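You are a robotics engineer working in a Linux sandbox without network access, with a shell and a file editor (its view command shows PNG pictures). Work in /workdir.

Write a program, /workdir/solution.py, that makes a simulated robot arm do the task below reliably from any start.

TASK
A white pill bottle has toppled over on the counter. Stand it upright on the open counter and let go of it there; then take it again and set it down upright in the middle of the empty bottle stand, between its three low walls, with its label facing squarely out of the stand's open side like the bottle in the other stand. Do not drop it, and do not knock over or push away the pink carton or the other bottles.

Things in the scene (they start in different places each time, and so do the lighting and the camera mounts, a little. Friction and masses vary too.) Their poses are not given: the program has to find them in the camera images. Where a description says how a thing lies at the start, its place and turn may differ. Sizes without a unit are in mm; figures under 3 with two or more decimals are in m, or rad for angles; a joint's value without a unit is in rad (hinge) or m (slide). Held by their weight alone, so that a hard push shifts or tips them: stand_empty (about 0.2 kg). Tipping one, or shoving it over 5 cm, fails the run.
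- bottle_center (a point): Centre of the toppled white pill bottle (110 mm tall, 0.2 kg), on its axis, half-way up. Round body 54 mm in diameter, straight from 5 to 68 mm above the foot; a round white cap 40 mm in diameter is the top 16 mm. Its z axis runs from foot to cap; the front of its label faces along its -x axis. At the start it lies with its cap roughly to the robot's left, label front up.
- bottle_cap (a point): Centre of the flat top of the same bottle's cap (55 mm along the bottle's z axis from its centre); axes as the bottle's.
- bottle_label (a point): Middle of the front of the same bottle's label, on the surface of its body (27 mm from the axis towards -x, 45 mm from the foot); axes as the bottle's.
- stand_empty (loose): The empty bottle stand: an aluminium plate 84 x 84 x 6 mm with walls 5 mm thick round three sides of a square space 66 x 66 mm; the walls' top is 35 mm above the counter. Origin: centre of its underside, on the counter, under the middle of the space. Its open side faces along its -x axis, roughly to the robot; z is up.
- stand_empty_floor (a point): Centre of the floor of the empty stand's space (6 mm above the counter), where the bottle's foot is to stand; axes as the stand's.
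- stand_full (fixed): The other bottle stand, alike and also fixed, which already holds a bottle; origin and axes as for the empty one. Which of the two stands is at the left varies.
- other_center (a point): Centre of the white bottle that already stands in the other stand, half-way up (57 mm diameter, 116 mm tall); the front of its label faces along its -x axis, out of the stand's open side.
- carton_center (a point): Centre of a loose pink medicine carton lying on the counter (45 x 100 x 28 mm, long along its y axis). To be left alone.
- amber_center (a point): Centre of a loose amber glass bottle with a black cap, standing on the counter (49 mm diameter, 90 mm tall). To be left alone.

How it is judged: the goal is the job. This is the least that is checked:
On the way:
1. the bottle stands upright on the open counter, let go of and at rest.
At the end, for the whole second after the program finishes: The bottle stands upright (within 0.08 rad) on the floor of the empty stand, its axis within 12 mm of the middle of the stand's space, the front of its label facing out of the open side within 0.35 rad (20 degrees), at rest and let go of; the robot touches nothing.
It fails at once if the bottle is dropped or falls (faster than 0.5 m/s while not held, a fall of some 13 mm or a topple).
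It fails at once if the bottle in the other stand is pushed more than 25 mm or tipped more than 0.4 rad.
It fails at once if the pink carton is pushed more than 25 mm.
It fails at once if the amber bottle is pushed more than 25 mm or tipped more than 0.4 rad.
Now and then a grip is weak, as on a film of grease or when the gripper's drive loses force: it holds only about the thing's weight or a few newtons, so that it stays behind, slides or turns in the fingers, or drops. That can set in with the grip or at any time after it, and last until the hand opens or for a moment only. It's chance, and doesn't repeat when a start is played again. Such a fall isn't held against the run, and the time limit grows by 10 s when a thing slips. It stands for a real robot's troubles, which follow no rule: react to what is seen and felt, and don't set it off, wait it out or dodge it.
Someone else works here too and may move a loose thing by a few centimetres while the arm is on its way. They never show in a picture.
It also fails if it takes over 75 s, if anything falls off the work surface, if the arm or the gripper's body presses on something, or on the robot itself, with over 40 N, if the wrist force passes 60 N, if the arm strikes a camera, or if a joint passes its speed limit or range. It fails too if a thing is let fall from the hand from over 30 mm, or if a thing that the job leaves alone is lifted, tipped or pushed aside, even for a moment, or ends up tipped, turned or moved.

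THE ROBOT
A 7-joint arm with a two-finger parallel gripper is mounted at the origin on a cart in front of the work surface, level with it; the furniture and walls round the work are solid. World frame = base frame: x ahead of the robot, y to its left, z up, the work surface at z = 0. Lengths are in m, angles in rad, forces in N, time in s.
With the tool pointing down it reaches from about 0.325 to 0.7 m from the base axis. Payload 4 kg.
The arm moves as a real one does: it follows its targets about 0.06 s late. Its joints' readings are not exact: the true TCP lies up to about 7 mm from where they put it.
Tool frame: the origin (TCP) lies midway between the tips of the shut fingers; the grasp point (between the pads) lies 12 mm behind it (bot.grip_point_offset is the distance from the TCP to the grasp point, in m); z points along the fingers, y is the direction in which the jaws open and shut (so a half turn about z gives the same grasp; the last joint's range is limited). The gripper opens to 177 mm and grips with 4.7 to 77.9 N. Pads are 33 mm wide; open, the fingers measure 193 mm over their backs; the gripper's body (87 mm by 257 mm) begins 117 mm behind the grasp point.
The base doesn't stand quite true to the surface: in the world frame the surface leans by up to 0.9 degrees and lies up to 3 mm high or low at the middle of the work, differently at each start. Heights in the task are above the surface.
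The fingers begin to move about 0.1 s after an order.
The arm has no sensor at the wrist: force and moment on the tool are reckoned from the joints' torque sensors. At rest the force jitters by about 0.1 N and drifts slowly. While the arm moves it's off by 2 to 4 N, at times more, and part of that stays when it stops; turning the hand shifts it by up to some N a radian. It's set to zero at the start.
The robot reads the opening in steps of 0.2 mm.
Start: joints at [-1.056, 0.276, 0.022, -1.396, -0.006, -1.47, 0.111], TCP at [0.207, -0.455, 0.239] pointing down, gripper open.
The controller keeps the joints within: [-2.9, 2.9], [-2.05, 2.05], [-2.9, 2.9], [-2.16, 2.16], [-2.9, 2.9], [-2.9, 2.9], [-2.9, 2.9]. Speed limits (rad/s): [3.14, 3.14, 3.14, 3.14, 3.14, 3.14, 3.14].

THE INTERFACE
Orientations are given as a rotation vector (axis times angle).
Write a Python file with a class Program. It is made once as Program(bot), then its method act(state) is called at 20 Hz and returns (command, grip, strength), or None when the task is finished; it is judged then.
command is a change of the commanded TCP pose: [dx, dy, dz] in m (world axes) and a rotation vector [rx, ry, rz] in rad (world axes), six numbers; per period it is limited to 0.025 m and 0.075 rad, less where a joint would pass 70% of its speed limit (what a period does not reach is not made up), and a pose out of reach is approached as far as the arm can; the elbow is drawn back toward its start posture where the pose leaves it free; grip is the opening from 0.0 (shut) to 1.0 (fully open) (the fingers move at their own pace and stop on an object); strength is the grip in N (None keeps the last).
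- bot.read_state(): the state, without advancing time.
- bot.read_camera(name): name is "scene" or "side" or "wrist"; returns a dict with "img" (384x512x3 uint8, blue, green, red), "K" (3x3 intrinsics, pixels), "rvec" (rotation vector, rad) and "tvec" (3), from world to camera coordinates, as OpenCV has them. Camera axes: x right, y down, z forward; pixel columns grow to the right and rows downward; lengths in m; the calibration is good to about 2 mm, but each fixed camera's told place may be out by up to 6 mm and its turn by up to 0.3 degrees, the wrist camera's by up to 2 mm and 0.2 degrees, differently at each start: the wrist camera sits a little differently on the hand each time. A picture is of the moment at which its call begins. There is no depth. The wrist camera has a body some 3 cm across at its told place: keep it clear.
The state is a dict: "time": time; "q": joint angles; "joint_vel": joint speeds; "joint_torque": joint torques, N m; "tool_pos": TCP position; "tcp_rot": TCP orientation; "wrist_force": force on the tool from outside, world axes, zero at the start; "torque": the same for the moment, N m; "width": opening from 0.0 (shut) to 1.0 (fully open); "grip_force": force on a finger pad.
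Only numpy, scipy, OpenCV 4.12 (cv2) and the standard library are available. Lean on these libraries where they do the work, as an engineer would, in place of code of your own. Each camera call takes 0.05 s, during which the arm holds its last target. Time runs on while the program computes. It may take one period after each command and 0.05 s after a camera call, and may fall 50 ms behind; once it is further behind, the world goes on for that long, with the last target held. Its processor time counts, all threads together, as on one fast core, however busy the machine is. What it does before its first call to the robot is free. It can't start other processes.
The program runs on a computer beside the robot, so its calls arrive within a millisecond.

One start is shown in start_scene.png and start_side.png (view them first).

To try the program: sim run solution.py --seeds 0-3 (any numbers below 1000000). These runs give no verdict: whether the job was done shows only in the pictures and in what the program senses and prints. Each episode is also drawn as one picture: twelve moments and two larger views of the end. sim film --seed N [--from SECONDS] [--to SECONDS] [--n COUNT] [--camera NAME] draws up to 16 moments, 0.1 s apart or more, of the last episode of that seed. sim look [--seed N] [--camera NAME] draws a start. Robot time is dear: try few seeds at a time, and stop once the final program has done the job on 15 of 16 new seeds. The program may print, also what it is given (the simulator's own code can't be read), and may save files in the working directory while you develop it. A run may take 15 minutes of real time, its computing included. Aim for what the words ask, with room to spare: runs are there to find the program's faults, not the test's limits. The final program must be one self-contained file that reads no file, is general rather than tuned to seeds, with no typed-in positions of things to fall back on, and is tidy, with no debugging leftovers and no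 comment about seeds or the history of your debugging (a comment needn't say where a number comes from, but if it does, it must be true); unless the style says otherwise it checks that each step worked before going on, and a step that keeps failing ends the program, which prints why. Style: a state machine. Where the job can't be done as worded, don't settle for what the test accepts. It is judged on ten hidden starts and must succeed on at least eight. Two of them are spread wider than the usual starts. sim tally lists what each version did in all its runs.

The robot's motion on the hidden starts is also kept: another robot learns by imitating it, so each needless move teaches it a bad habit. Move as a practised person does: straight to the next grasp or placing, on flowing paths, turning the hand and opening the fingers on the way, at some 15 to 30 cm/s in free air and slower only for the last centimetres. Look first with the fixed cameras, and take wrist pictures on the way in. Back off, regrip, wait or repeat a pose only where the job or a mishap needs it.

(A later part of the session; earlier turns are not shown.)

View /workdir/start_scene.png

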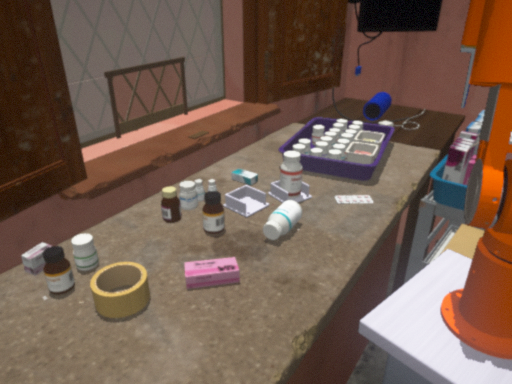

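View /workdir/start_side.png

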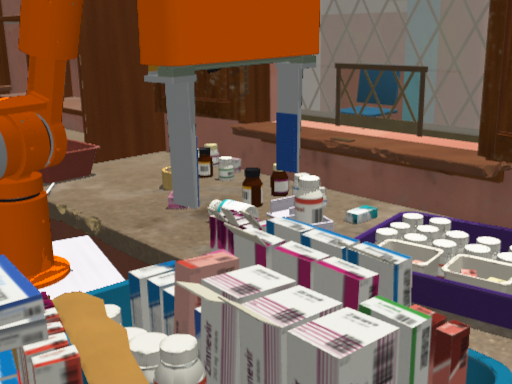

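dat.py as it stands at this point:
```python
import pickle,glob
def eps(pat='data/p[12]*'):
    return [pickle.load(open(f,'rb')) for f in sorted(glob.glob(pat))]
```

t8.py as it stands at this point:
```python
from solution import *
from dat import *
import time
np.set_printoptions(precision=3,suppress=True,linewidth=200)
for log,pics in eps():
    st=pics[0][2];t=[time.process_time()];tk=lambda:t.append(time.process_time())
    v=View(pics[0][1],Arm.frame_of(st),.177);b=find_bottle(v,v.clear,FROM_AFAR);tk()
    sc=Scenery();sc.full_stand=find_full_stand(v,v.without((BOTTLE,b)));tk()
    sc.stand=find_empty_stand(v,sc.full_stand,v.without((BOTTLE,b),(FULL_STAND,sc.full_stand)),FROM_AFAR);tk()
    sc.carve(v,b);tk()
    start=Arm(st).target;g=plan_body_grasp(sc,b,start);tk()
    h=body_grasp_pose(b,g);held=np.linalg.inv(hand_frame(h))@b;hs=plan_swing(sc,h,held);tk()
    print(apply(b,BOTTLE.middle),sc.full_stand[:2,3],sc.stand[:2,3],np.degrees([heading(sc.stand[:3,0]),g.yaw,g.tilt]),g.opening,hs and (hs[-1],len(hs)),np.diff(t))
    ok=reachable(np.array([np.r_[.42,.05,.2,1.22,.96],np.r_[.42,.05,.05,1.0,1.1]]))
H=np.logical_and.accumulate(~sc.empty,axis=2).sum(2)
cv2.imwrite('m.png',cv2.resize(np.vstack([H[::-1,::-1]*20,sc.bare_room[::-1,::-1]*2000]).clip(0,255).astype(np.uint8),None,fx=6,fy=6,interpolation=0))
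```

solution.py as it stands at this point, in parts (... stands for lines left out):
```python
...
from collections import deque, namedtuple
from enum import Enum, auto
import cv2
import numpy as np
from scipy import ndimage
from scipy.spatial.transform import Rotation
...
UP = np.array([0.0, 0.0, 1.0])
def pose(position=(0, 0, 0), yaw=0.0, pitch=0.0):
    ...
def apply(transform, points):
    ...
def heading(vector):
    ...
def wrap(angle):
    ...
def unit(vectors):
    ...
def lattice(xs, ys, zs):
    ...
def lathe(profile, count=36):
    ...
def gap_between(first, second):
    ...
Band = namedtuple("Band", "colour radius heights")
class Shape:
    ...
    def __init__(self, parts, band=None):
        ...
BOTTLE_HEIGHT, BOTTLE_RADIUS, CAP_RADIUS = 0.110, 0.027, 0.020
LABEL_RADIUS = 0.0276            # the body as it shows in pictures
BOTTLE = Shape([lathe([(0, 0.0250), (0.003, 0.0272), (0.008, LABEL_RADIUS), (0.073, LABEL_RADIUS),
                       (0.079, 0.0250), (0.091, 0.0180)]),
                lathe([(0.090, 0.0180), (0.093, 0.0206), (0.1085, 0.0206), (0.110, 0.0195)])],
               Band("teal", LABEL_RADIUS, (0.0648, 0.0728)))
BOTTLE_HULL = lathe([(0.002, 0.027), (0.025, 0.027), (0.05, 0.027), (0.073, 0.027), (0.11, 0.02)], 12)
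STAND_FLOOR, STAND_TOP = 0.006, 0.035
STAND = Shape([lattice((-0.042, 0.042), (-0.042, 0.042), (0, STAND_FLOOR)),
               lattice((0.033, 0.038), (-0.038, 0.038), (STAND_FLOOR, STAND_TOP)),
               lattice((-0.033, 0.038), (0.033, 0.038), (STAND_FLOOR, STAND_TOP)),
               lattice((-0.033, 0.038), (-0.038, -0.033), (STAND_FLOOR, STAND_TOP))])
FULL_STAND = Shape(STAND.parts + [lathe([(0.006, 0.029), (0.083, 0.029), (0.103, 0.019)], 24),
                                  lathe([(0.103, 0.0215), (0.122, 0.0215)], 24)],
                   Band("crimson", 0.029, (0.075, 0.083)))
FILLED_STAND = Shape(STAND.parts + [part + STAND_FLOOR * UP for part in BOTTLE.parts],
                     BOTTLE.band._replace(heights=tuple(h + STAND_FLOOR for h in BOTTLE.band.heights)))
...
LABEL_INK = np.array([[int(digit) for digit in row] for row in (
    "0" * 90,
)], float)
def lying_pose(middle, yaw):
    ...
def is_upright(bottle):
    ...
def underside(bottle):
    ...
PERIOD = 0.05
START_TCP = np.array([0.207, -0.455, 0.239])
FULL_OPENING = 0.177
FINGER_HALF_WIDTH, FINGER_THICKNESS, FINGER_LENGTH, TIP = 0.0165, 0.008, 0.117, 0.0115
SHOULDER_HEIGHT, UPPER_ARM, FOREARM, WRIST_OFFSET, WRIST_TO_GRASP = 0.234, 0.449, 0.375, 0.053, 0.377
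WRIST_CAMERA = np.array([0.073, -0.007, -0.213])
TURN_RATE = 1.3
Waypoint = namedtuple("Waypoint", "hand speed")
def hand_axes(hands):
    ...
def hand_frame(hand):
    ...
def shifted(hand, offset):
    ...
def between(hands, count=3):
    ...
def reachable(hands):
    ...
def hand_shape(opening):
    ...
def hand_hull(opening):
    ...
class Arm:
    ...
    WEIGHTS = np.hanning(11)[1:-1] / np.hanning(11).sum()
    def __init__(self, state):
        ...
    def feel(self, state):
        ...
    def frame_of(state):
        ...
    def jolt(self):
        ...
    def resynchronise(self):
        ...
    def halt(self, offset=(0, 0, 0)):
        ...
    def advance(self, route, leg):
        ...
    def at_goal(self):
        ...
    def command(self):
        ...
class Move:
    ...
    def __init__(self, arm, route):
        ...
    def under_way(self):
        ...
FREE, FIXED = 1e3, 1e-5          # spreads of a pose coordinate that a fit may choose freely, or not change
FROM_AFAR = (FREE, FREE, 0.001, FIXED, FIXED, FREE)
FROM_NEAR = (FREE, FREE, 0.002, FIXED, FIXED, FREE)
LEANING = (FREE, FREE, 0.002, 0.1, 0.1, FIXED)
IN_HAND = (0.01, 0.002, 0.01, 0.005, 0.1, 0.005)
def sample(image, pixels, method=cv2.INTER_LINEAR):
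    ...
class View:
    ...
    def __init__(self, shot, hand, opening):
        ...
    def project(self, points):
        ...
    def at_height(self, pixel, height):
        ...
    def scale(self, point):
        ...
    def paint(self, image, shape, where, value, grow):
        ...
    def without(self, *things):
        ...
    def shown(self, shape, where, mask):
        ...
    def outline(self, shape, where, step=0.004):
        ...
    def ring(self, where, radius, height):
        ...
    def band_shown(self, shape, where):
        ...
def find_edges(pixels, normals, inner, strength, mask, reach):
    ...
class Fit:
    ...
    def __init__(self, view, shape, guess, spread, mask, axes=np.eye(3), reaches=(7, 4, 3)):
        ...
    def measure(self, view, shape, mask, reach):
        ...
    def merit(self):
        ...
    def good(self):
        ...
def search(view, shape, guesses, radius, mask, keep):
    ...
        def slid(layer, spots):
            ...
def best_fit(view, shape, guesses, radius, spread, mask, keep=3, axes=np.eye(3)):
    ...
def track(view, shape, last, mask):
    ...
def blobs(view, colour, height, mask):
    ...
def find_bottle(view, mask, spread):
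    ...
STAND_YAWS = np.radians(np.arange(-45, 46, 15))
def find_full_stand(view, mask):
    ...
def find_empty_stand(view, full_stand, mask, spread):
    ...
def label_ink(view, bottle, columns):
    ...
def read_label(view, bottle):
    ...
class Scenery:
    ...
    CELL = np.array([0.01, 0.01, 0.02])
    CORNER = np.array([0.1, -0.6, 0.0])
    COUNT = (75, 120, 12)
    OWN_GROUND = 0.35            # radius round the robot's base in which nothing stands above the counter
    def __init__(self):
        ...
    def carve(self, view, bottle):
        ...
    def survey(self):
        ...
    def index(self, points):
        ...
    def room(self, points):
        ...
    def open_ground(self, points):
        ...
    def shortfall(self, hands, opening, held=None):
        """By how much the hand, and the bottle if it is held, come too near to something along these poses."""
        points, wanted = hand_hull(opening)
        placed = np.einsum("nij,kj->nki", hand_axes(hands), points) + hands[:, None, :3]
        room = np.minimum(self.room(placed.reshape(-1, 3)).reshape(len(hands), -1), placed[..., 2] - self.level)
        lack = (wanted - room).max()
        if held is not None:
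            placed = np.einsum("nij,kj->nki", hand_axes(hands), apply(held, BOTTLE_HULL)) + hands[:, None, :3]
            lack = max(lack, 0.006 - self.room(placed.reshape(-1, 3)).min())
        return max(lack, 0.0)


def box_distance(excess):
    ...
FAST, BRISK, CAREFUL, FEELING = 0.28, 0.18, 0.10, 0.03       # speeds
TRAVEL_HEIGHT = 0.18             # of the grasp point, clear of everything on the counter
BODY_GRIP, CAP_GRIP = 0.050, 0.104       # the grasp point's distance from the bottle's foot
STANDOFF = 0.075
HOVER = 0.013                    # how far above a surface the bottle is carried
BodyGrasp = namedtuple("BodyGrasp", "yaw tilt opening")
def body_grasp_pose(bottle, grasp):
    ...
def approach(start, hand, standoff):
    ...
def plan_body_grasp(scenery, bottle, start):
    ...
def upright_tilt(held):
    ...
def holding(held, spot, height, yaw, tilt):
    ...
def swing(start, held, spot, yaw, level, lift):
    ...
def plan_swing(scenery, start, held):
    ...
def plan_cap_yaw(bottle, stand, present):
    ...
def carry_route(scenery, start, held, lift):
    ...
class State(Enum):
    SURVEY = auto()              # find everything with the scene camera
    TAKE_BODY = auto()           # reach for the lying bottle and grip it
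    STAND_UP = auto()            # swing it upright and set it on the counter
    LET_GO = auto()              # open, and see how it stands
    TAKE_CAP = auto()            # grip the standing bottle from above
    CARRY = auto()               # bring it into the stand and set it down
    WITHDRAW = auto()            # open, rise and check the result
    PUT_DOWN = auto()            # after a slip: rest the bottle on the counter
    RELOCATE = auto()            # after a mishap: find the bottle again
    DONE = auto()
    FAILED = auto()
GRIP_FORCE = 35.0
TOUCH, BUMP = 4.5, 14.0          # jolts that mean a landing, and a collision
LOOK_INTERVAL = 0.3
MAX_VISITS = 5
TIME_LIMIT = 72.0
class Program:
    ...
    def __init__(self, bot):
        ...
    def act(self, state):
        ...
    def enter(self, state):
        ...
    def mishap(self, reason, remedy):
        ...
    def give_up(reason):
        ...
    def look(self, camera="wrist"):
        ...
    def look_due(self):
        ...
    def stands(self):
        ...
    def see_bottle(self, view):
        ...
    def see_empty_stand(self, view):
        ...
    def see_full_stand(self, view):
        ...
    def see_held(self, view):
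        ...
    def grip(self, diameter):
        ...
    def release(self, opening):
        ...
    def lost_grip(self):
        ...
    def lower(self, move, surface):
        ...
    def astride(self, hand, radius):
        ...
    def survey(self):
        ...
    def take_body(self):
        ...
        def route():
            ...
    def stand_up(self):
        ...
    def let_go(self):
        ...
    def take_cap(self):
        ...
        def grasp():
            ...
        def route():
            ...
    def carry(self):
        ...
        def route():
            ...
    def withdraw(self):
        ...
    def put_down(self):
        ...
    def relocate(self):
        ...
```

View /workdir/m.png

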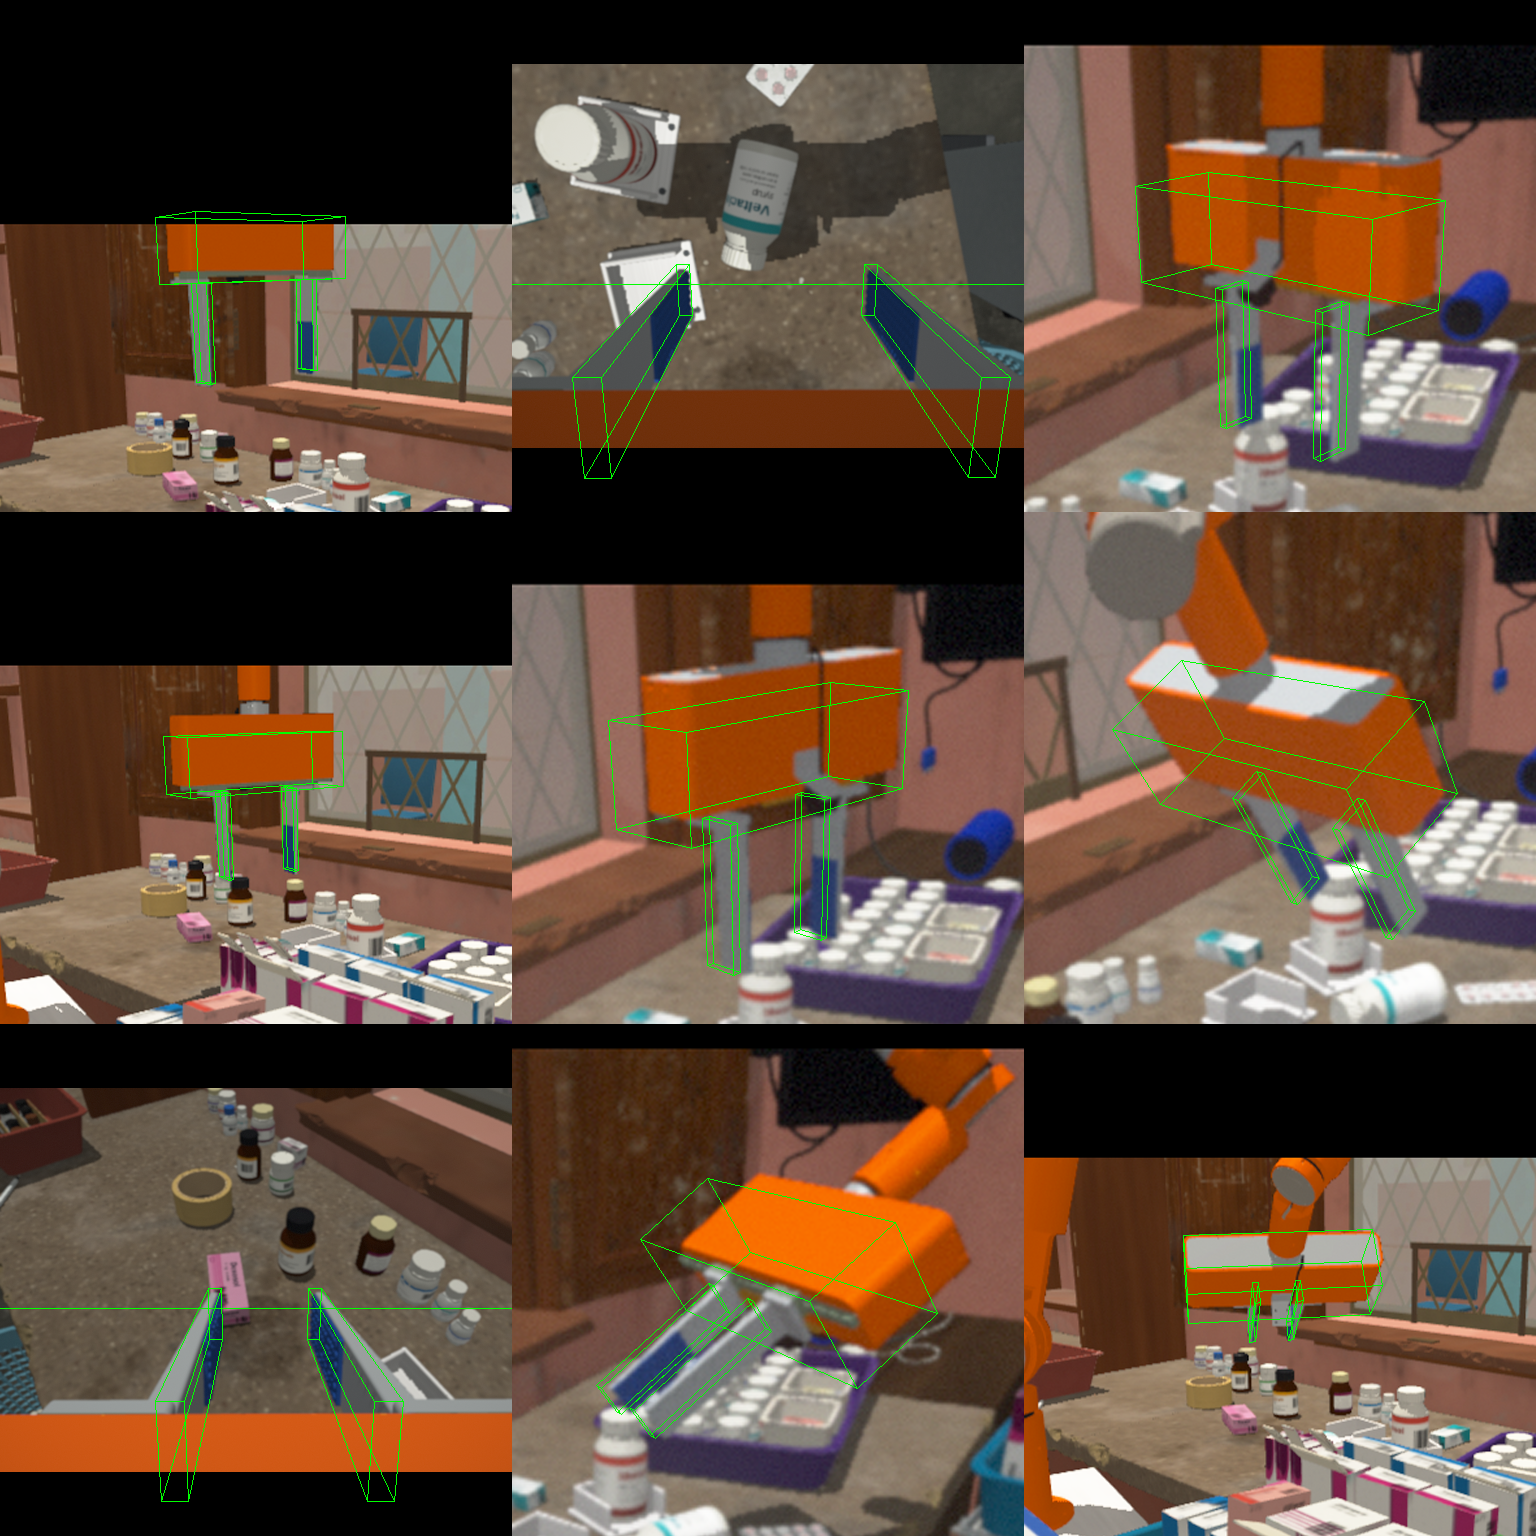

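```bash
cd /workdir; cat > t8.py <<'E'
from solution import *
from dat import *
import time
np.set_printoptions(precision=3,suppress=True,linewidth=200)
T=[]
for e,(log,pics) in enumerate(eps()):
    st=pics[0][2]
    v=View(pics[0][1],Arm.frame_of(st),.177);b=find_bottle(v,v.clear,FROM_AFAR)
    f=Fit(v,BOTTLE,b,FROM_AFAR,v.clear);print('sup',f.support,v.band_shown(BOTTLE,b))
    sc=Scenery();sc.full_stand=find_full_stand(v,v.without((BOTTLE,b)))
    f=Fit(v,FULL_STAND,sc.full_stand,FROM_AFAR,v.without((BOTTLE,b)));print('full',f.support,f.conflict,f.seen,v.band_shown(FULL_STAND,f.pose))
    sc.stand=find_empty_stand(v,sc.full_stand,v.without((BOTTLE,b),(FULL_STAND,sc.full_stand)),FROM_AFAR)
    sc.carve(v,b)
    row=[]
    for k in range(2):
        start=Arm(st).target;g=plan_body_grasp(sc,b,start)
        h=body_grasp_pose(b,g);held=np.linalg.inv(hand_frame(h))@b;hs=plan_swing(sc,h,held)
        print(e,apply(b,BOTTLE.middle),sc.full_stand[:2,3],None if sc.stand is None else sc.stand[:2,3],np.degrees([g.yaw,g.tilt]),g.opening,hs and (hs[-1],len(hs)))
        H=np.logical_and.accumulate(~sc.empty,axis=2).sum(2)
        row+=[H[::-1,::-1]*20,sc.bare_room[::-1,::-1]*2000]
        for n,c,s in [p for p in pics if p[0]=='wrist'][0:4:3]:
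            w=View(c,Arm.frame_of(s),s['width']*.177);bb=track(w,BOTTLE,b,w.clear);b=b if bb is None else bb;sc.carve(w,b)
    T.append(np.hstack(row))
cv2.imwrite('m.png',cv2.resize(np.vstack([T[i] for i in(0,1,4,5,6)]).clip(0,255).astype(np.uint8),None,fx=4,fy=4,interpolation=0))
E
python3 t8.py
```

View /workdir/m.png

```text
sup 0.8021978021978022 0.99553573
full 0.6699029126213593 0.0 0.8064516129032258 0.9956752
0 [ 0.452 -0.052  0.027] [ 0.57  -0.104] [0.558 0.025] [ 75.678 -30.   ] 0.08 (array([0.41 , 0.022, 0.065, 1.321, 1.047]), 5)
0 [ 0.462 -0.044  0.028] [ 0.57  -0.104] [0.558 0.025] [ 76.3 -25. ] 0.08 (array([0.381, 0.009, 0.064, 1.506, 1.134]), 5)
sup 0.8571428571428571 0.97802734
full 0.6517857142857143 0.008586604 0.8817204301075269 0.93971354
1 [0.45  0.025 0.027] [ 0.56  -0.104] [0.583 0.049] [108.934 -15.   ] 0.08 None
1 [0.455 0.024 0.028] [ 0.56  -0.104] [0.583 0.049] [108.774 -15.   ] 0.08 None
sup 0.8666666666666667 1.0
full 0.6388888888888888 0.0 0.8666666666666667 0.92929685
2 [ 0.462 -0.035  0.027] [ 0.591 -0.124] [0.593 0.078] [ 84.979 -35.   ] 0.08 (array([0.441, 0.02 , 0.065, 1.309, 0.96 ]), 5)
2 [ 0.454 -0.012  0.025] [ 0.591 -0.124] [0.593 0.078] [ 84.616 -35.   ] 0.08 (array([0.433, 0.002, 0.065, 1.302, 0.96 ]), 5)
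sup 0.788235294117647 0.99038464
full 0.5784313725490197 0.0 0.8275862068965517 0.8833333
3 [ 0.456 -0.056  0.027] [ 0.559 -0.154] [0.586 0.126] [ 87.189 -35.   ] 0.08 (array([0.415, 0.019, 0.065, 1.347, 0.96 ]), 5)
3 [ 0.457 -0.045  0.027] [ 0.559 -0.154] [0.586 0.126] [ 88.609 -35.   ] 0.08 (array([0.457, 0.089, 0.065, 1.547, 0.96 ]), 5)
sup 0.8617021276595744 0.9285714
full 0.7166666666666667 0.00067934784 1.0 0.9670759
4 [0.471 0.099 0.027] [ 0.565 -0.103] [0.582 0.075] [102.233 -20.   ] 0.08 (array([0.412, 0.173, 0.064, 1.61 , 1.222]), 5)
4 [0.502 0.083 0.027] [ 0.565 -0.103] [0.582 0.075] [102.434 -20.   ] 0.068 (array([0.443, 0.176, 0.064, 1.613, 1.222]), 5)
sup 0.8333333333333334 0.98214287
full 0.6388888888888888 0.00234375 0.8333333333333334 0.95675224
5 [0.452 0.069 0.027] [ 0.523 -0.055] None [ 78.641 -20.   ] 0.08 None
5 [0.452 0.074 0.025] [ 0.523 -0.055] None [ 78.551 -20.   ] 0.08 None
sup 0.9887640449438202 1.0
full 0.8217054263565892 8.789063e-05 1.0 0.94401044
6 [0.426 0.099 0.027] [0.554 0.078] [ 0.509 -0.089] [108.219 -15.   ] 0.08 (array([0.446, 0.032, 0.064, 1.365, 1.309]), 5)
Traceback (most recent call last):
  File "/workdir/t8.py", line 17, in <module>
    h=body_grasp_pose(b,g);held=np.linalg.inv(hand_frame(h))@b;hs=plan_swing(sc,h,held)
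  File "/workdir/solution.py", line 671, in body_grasp_pose
    axis = heading(bottle[:3, 2]) + (np.pi if grasp.tilt > 0 else 0)
                                              ^^^^^^^^^^
AttributeError: 'NoneType' object has no attribute 'tilt'
```

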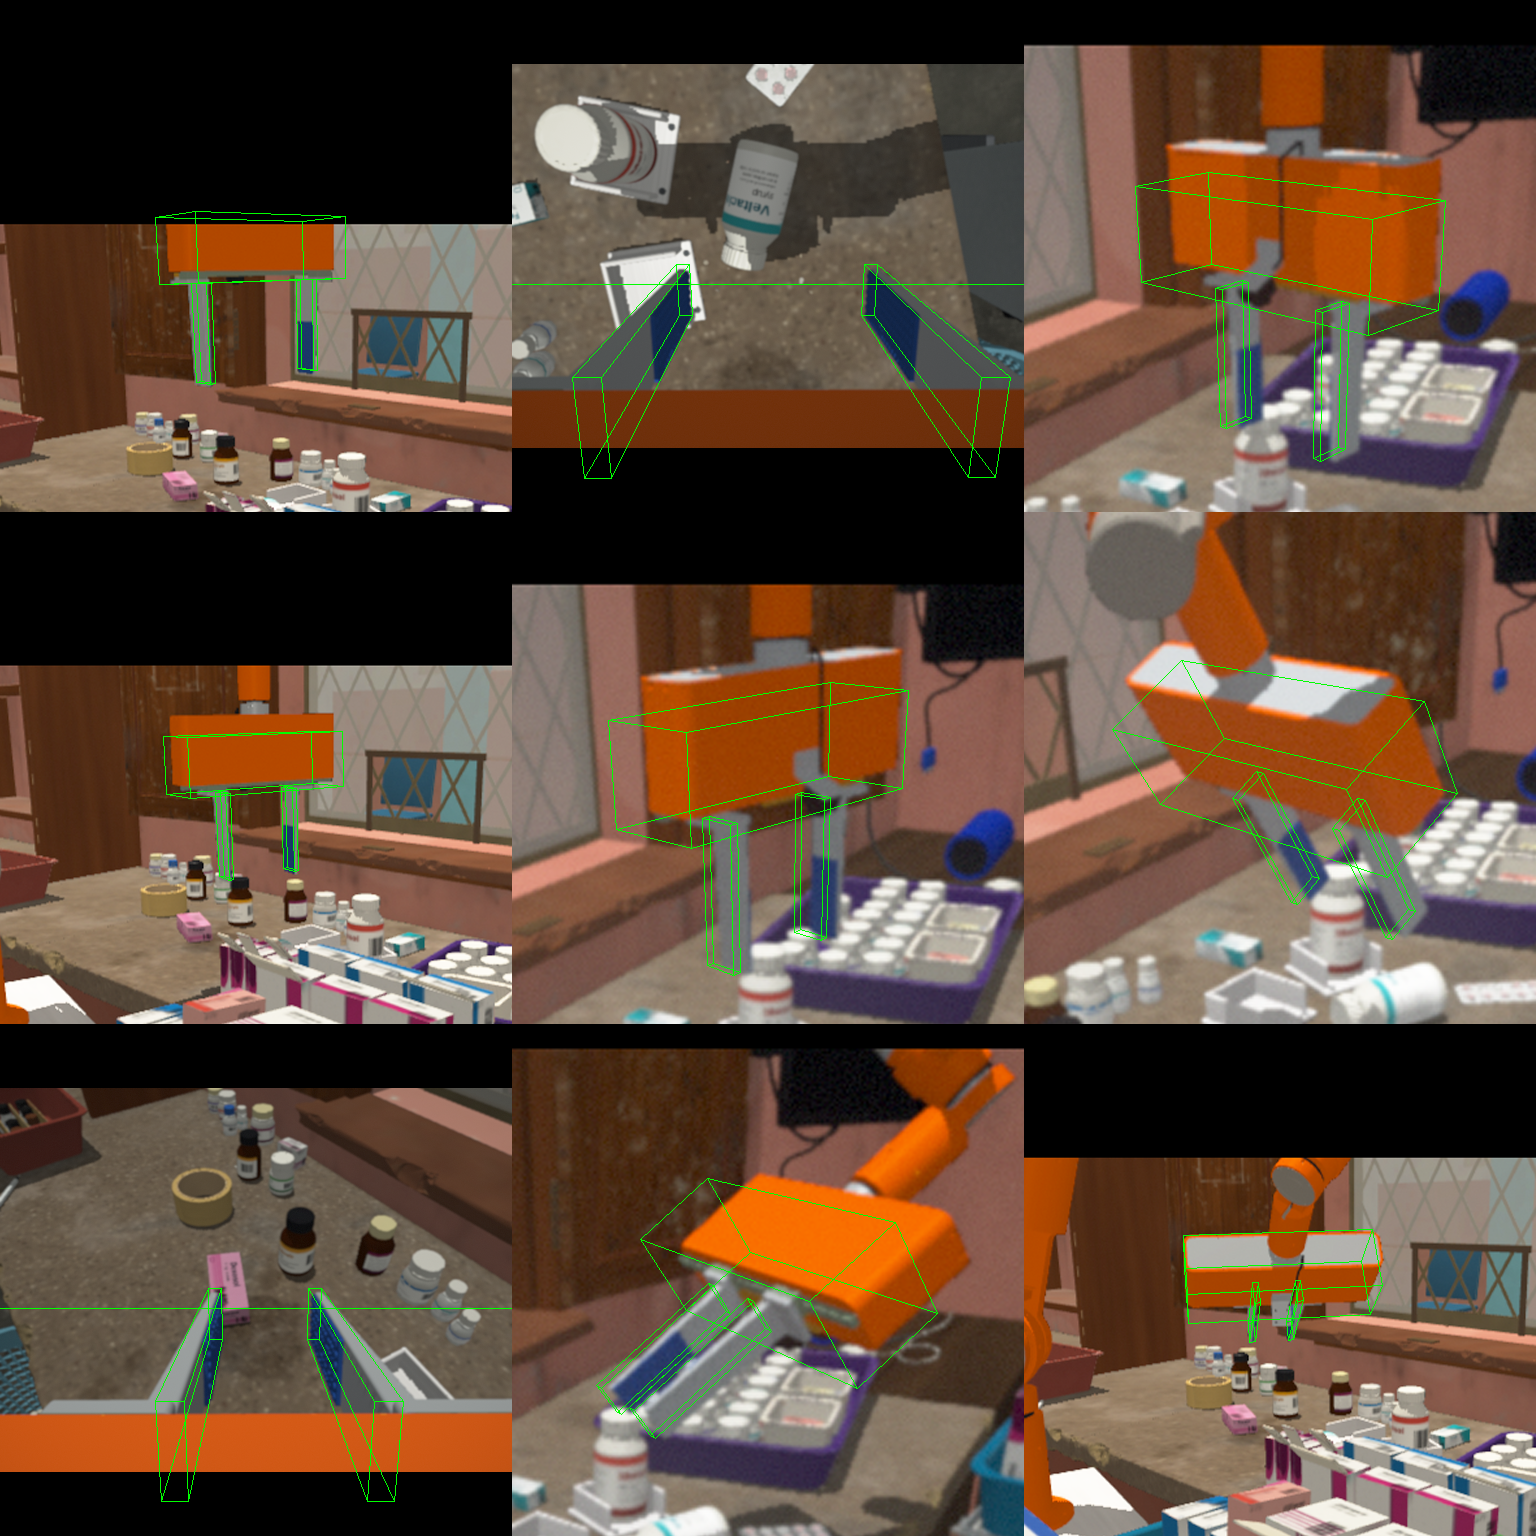

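```bash
cd /workdir; wc -l solution.py; cat > t9.py <<'E'
from solution import *
from dat import *
np.set_printoptions(precision=3,suppress=True,linewidth=200)
T=[]
for e in(0,1,5,6):
    log,pics=eps()[e];st=pics[0][2]
    v=View(pics[0][1],Arm.frame_of(st),.177);b=find_bottle(v,v.clear,FROM_AFAR)
    sc=Scenery();sc.full_stand=find_full_stand(v,v.without((BOTTLE,b)))
    sc.stand=find_empty_stand(v,sc.full_stand,v.without((BOTTLE,b),(FULL_STAND,sc.full_stand)),FROM_AFAR)
    sc.carve(v,b);start=Arm(st).target
    for lean in(35,25,15):
        g=BodyGrasp(heading(b[:3,2]),-np.radians(lean),.08);hs=between([w.hand for w in approach(start,body_grasp_pose(b,g),STANDOFF)])
        pts,want=hand_hull(.08);P=np.einsum("nij,kj->nki",hand_axes(hs),pts)+hs[:,None,:3];lack=want-sc.room(P.reshape(-1,3)).reshape(len(hs),-1)
        i,j=np.unravel_index(lack.argmax(),lack.shape);print(e,lean,reachable(hs)*1,lack.max().round(3),i,pts[j],P[i,j])
    H=np.logical_and.accumulate(~sc.empty,axis=2).sum(2);row=[H[::-1,::-1]*20,sc.bare_room[::-1,::-1]*2000]
    for n,c,s in [p for p in pics if p[0]=='wrist'][0:4:3]:
        w=View(c,Arm.frame_of(s),s['width']*.177);sc.carve(w,b)
    sc.survey();H=np.logical_and.accumulate(~sc.empty,axis=2).sum(2);row+=[H[::-1,::-1]*20,sc.bare_room[::-1,::-1]*2000];T.append(np.hstack(row))
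cv2.imwrite('m.png',cv2.resize(np.vstack(T).clip(0,255).astype(np.uint8),None,fx=4,fy=4,interpolation=0))
E
python3 t9.py
```

```text
1135 solution.py
0 35 [1 1 1 1 1 1] 0.022 2 [ 0.     0.    -0.377] [0.515 0.196 0.4  ]
0 25 [1 1 1 1 1 1] -0.013 5 [-0.028  0.129 -0.117] [ 0.582 -0.064  0.148]
0 15 [1 1 1 1 1 1] -0.012 5 [ 0.     0.129 -0.117] [ 0.583 -0.059  0.143]
1 35 [1 1 1 1 0 0] 0.018 2 [ 0.     0.    -0.377] [0.367 0.267 0.4  ]
1 25 [1 1 1 1 0 0] -0.014 3 [ 0.028  0.129 -0.155] [0.537 0.17  0.204]
1 15 [1 1 1 1 1 1] -0.031 2 [ 0.028  0.129 -0.235] [0.539 0.165 0.322]
5 35 [1 1 1 1 1 1] 0.042 3 [ 0.     0.    -0.377] [0.5   0.306 0.379]
5 25 [1 1 1 1 1 1] 0.022 2 [ 0.     0.    -0.377] [0.489 0.253 0.439]
5 15 [1 1 1 1 1 1] -0.039 2 [ 0.     0.    -0.377] [0.474 0.18  0.466]
6 35 [1 1 1 1 1 1] 0.027 4 [ 0.028  0.129 -0.155] [0.51  0.256 0.161]
6 25 [1 1 1 1 1 1] 0.027 4 [ 0.028  0.129 -0.155] [0.518 0.232 0.181]
6 15 [1 1 1 1 1 1] 0.001 5 [ 0.028  0.129 -0.117] [0.532 0.19  0.136]
```

View /workdir/m.png

```bash
cd /workdir; sed -n 1,30p solution.py | cat -A | cut -c1-80; grep -c '^$' solution.py
```

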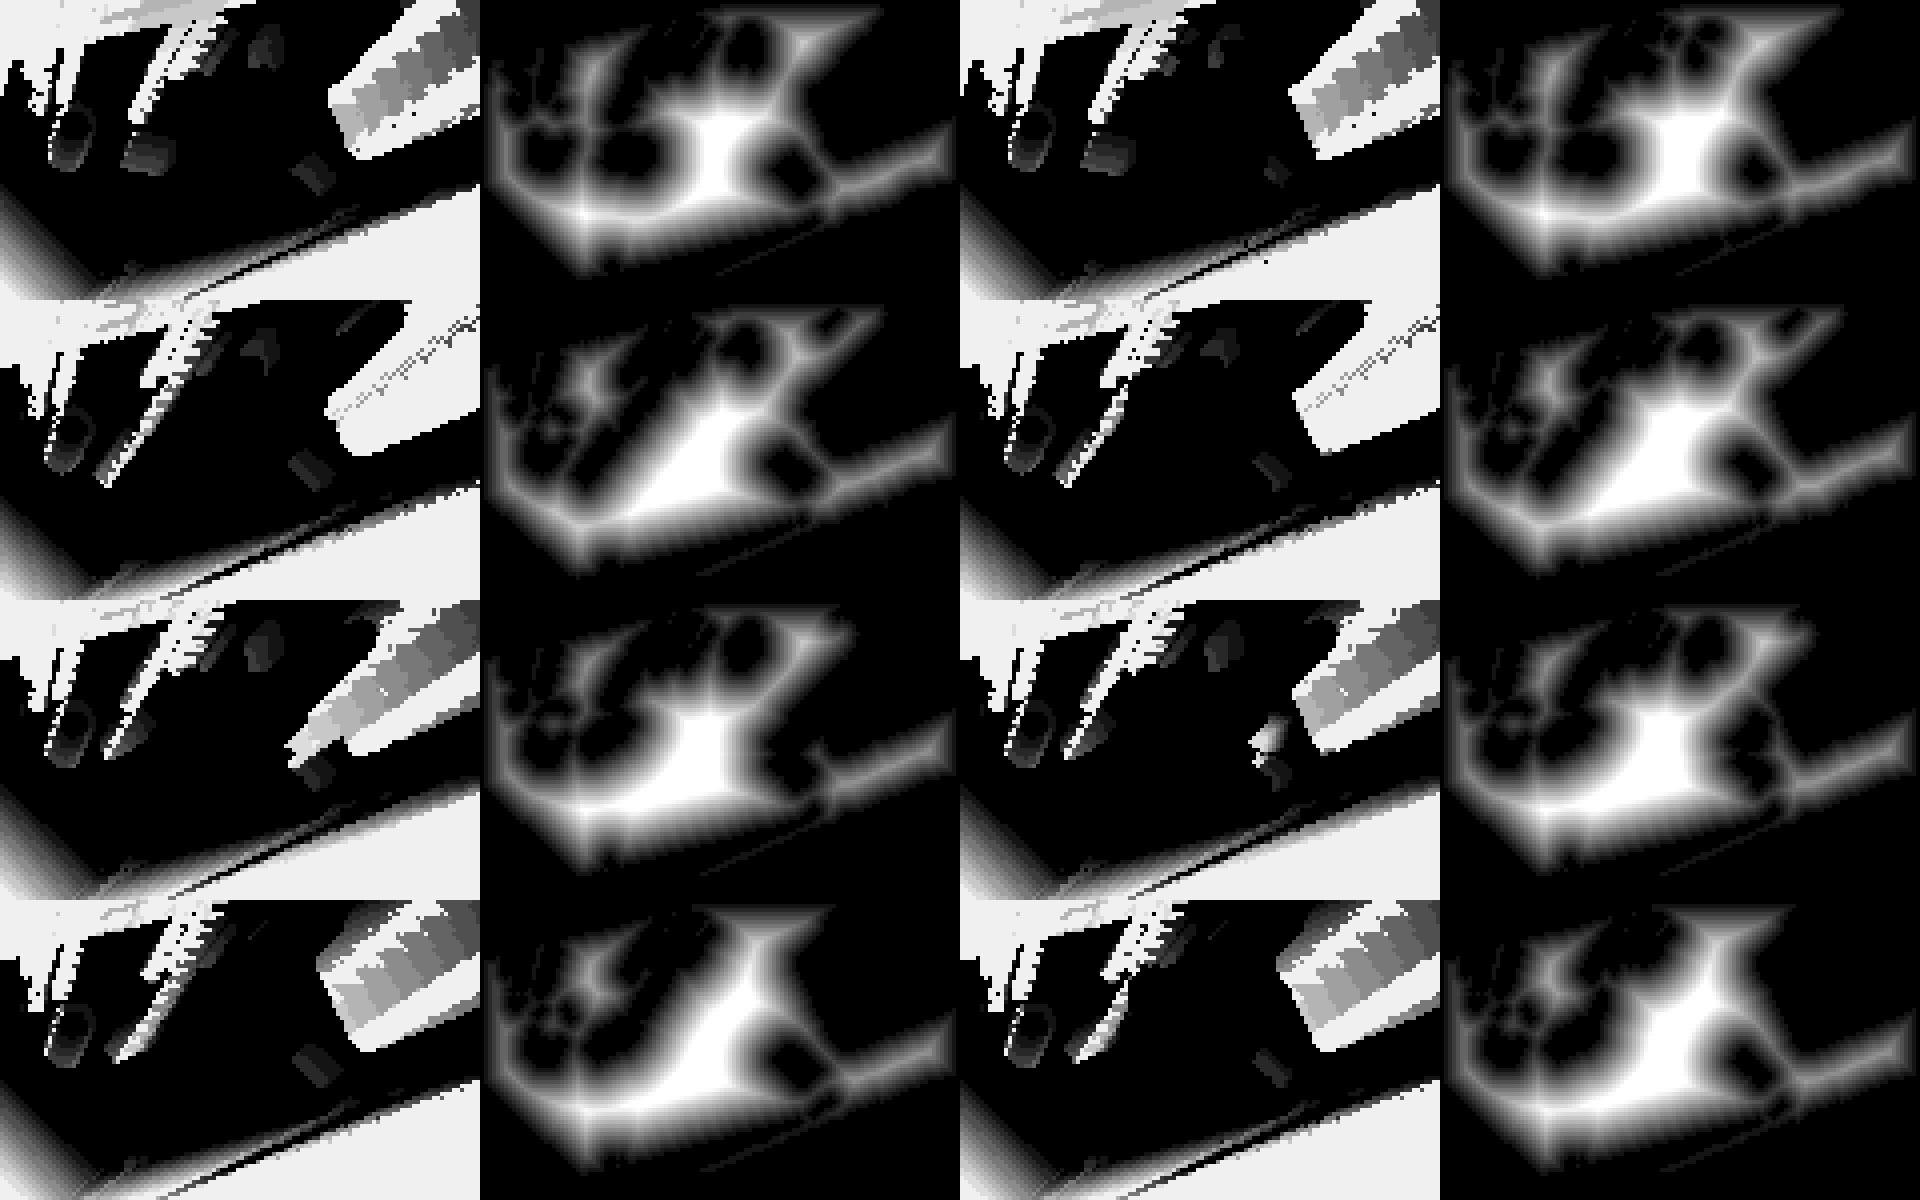

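```text
"""Stand a toppled pill bottle up, let go, take it by the cap and set it in the 
$
The scene camera gives the layout; wrist pictures taken on the way refine it and
The hand's poses are five numbers: the grasp point, a yaw, and a tilt that swing
down towards that yaw.  The jaws always close horizontally.$
"""$
from collections import deque, namedtuple$
from enum import Enum, auto$
$
import cv2$
import numpy as np$
from scipy import ndimage$
from scipy.spatial.transform import Rotation$
$
cv2.setNumThreads(1)$
$
# ------------------------------------------------------------------------------
$
UP = np.array([0.0, 0.0, 1.0])$
$
$
def pose(position=(0, 0, 0), yaw=0.0, pitch=0.0):$
    """4x4 transform: pitched about y, then turned about z, then shifted."""$
    matrix = np.eye(4)$
    matrix[:3, :3] = Rotation.from_euler("yz", [pitch, yaw]).as_matrix()$
    matrix[:3, 3] = position$
    return matrix$
$
$
def apply(transform, points):$
197
```

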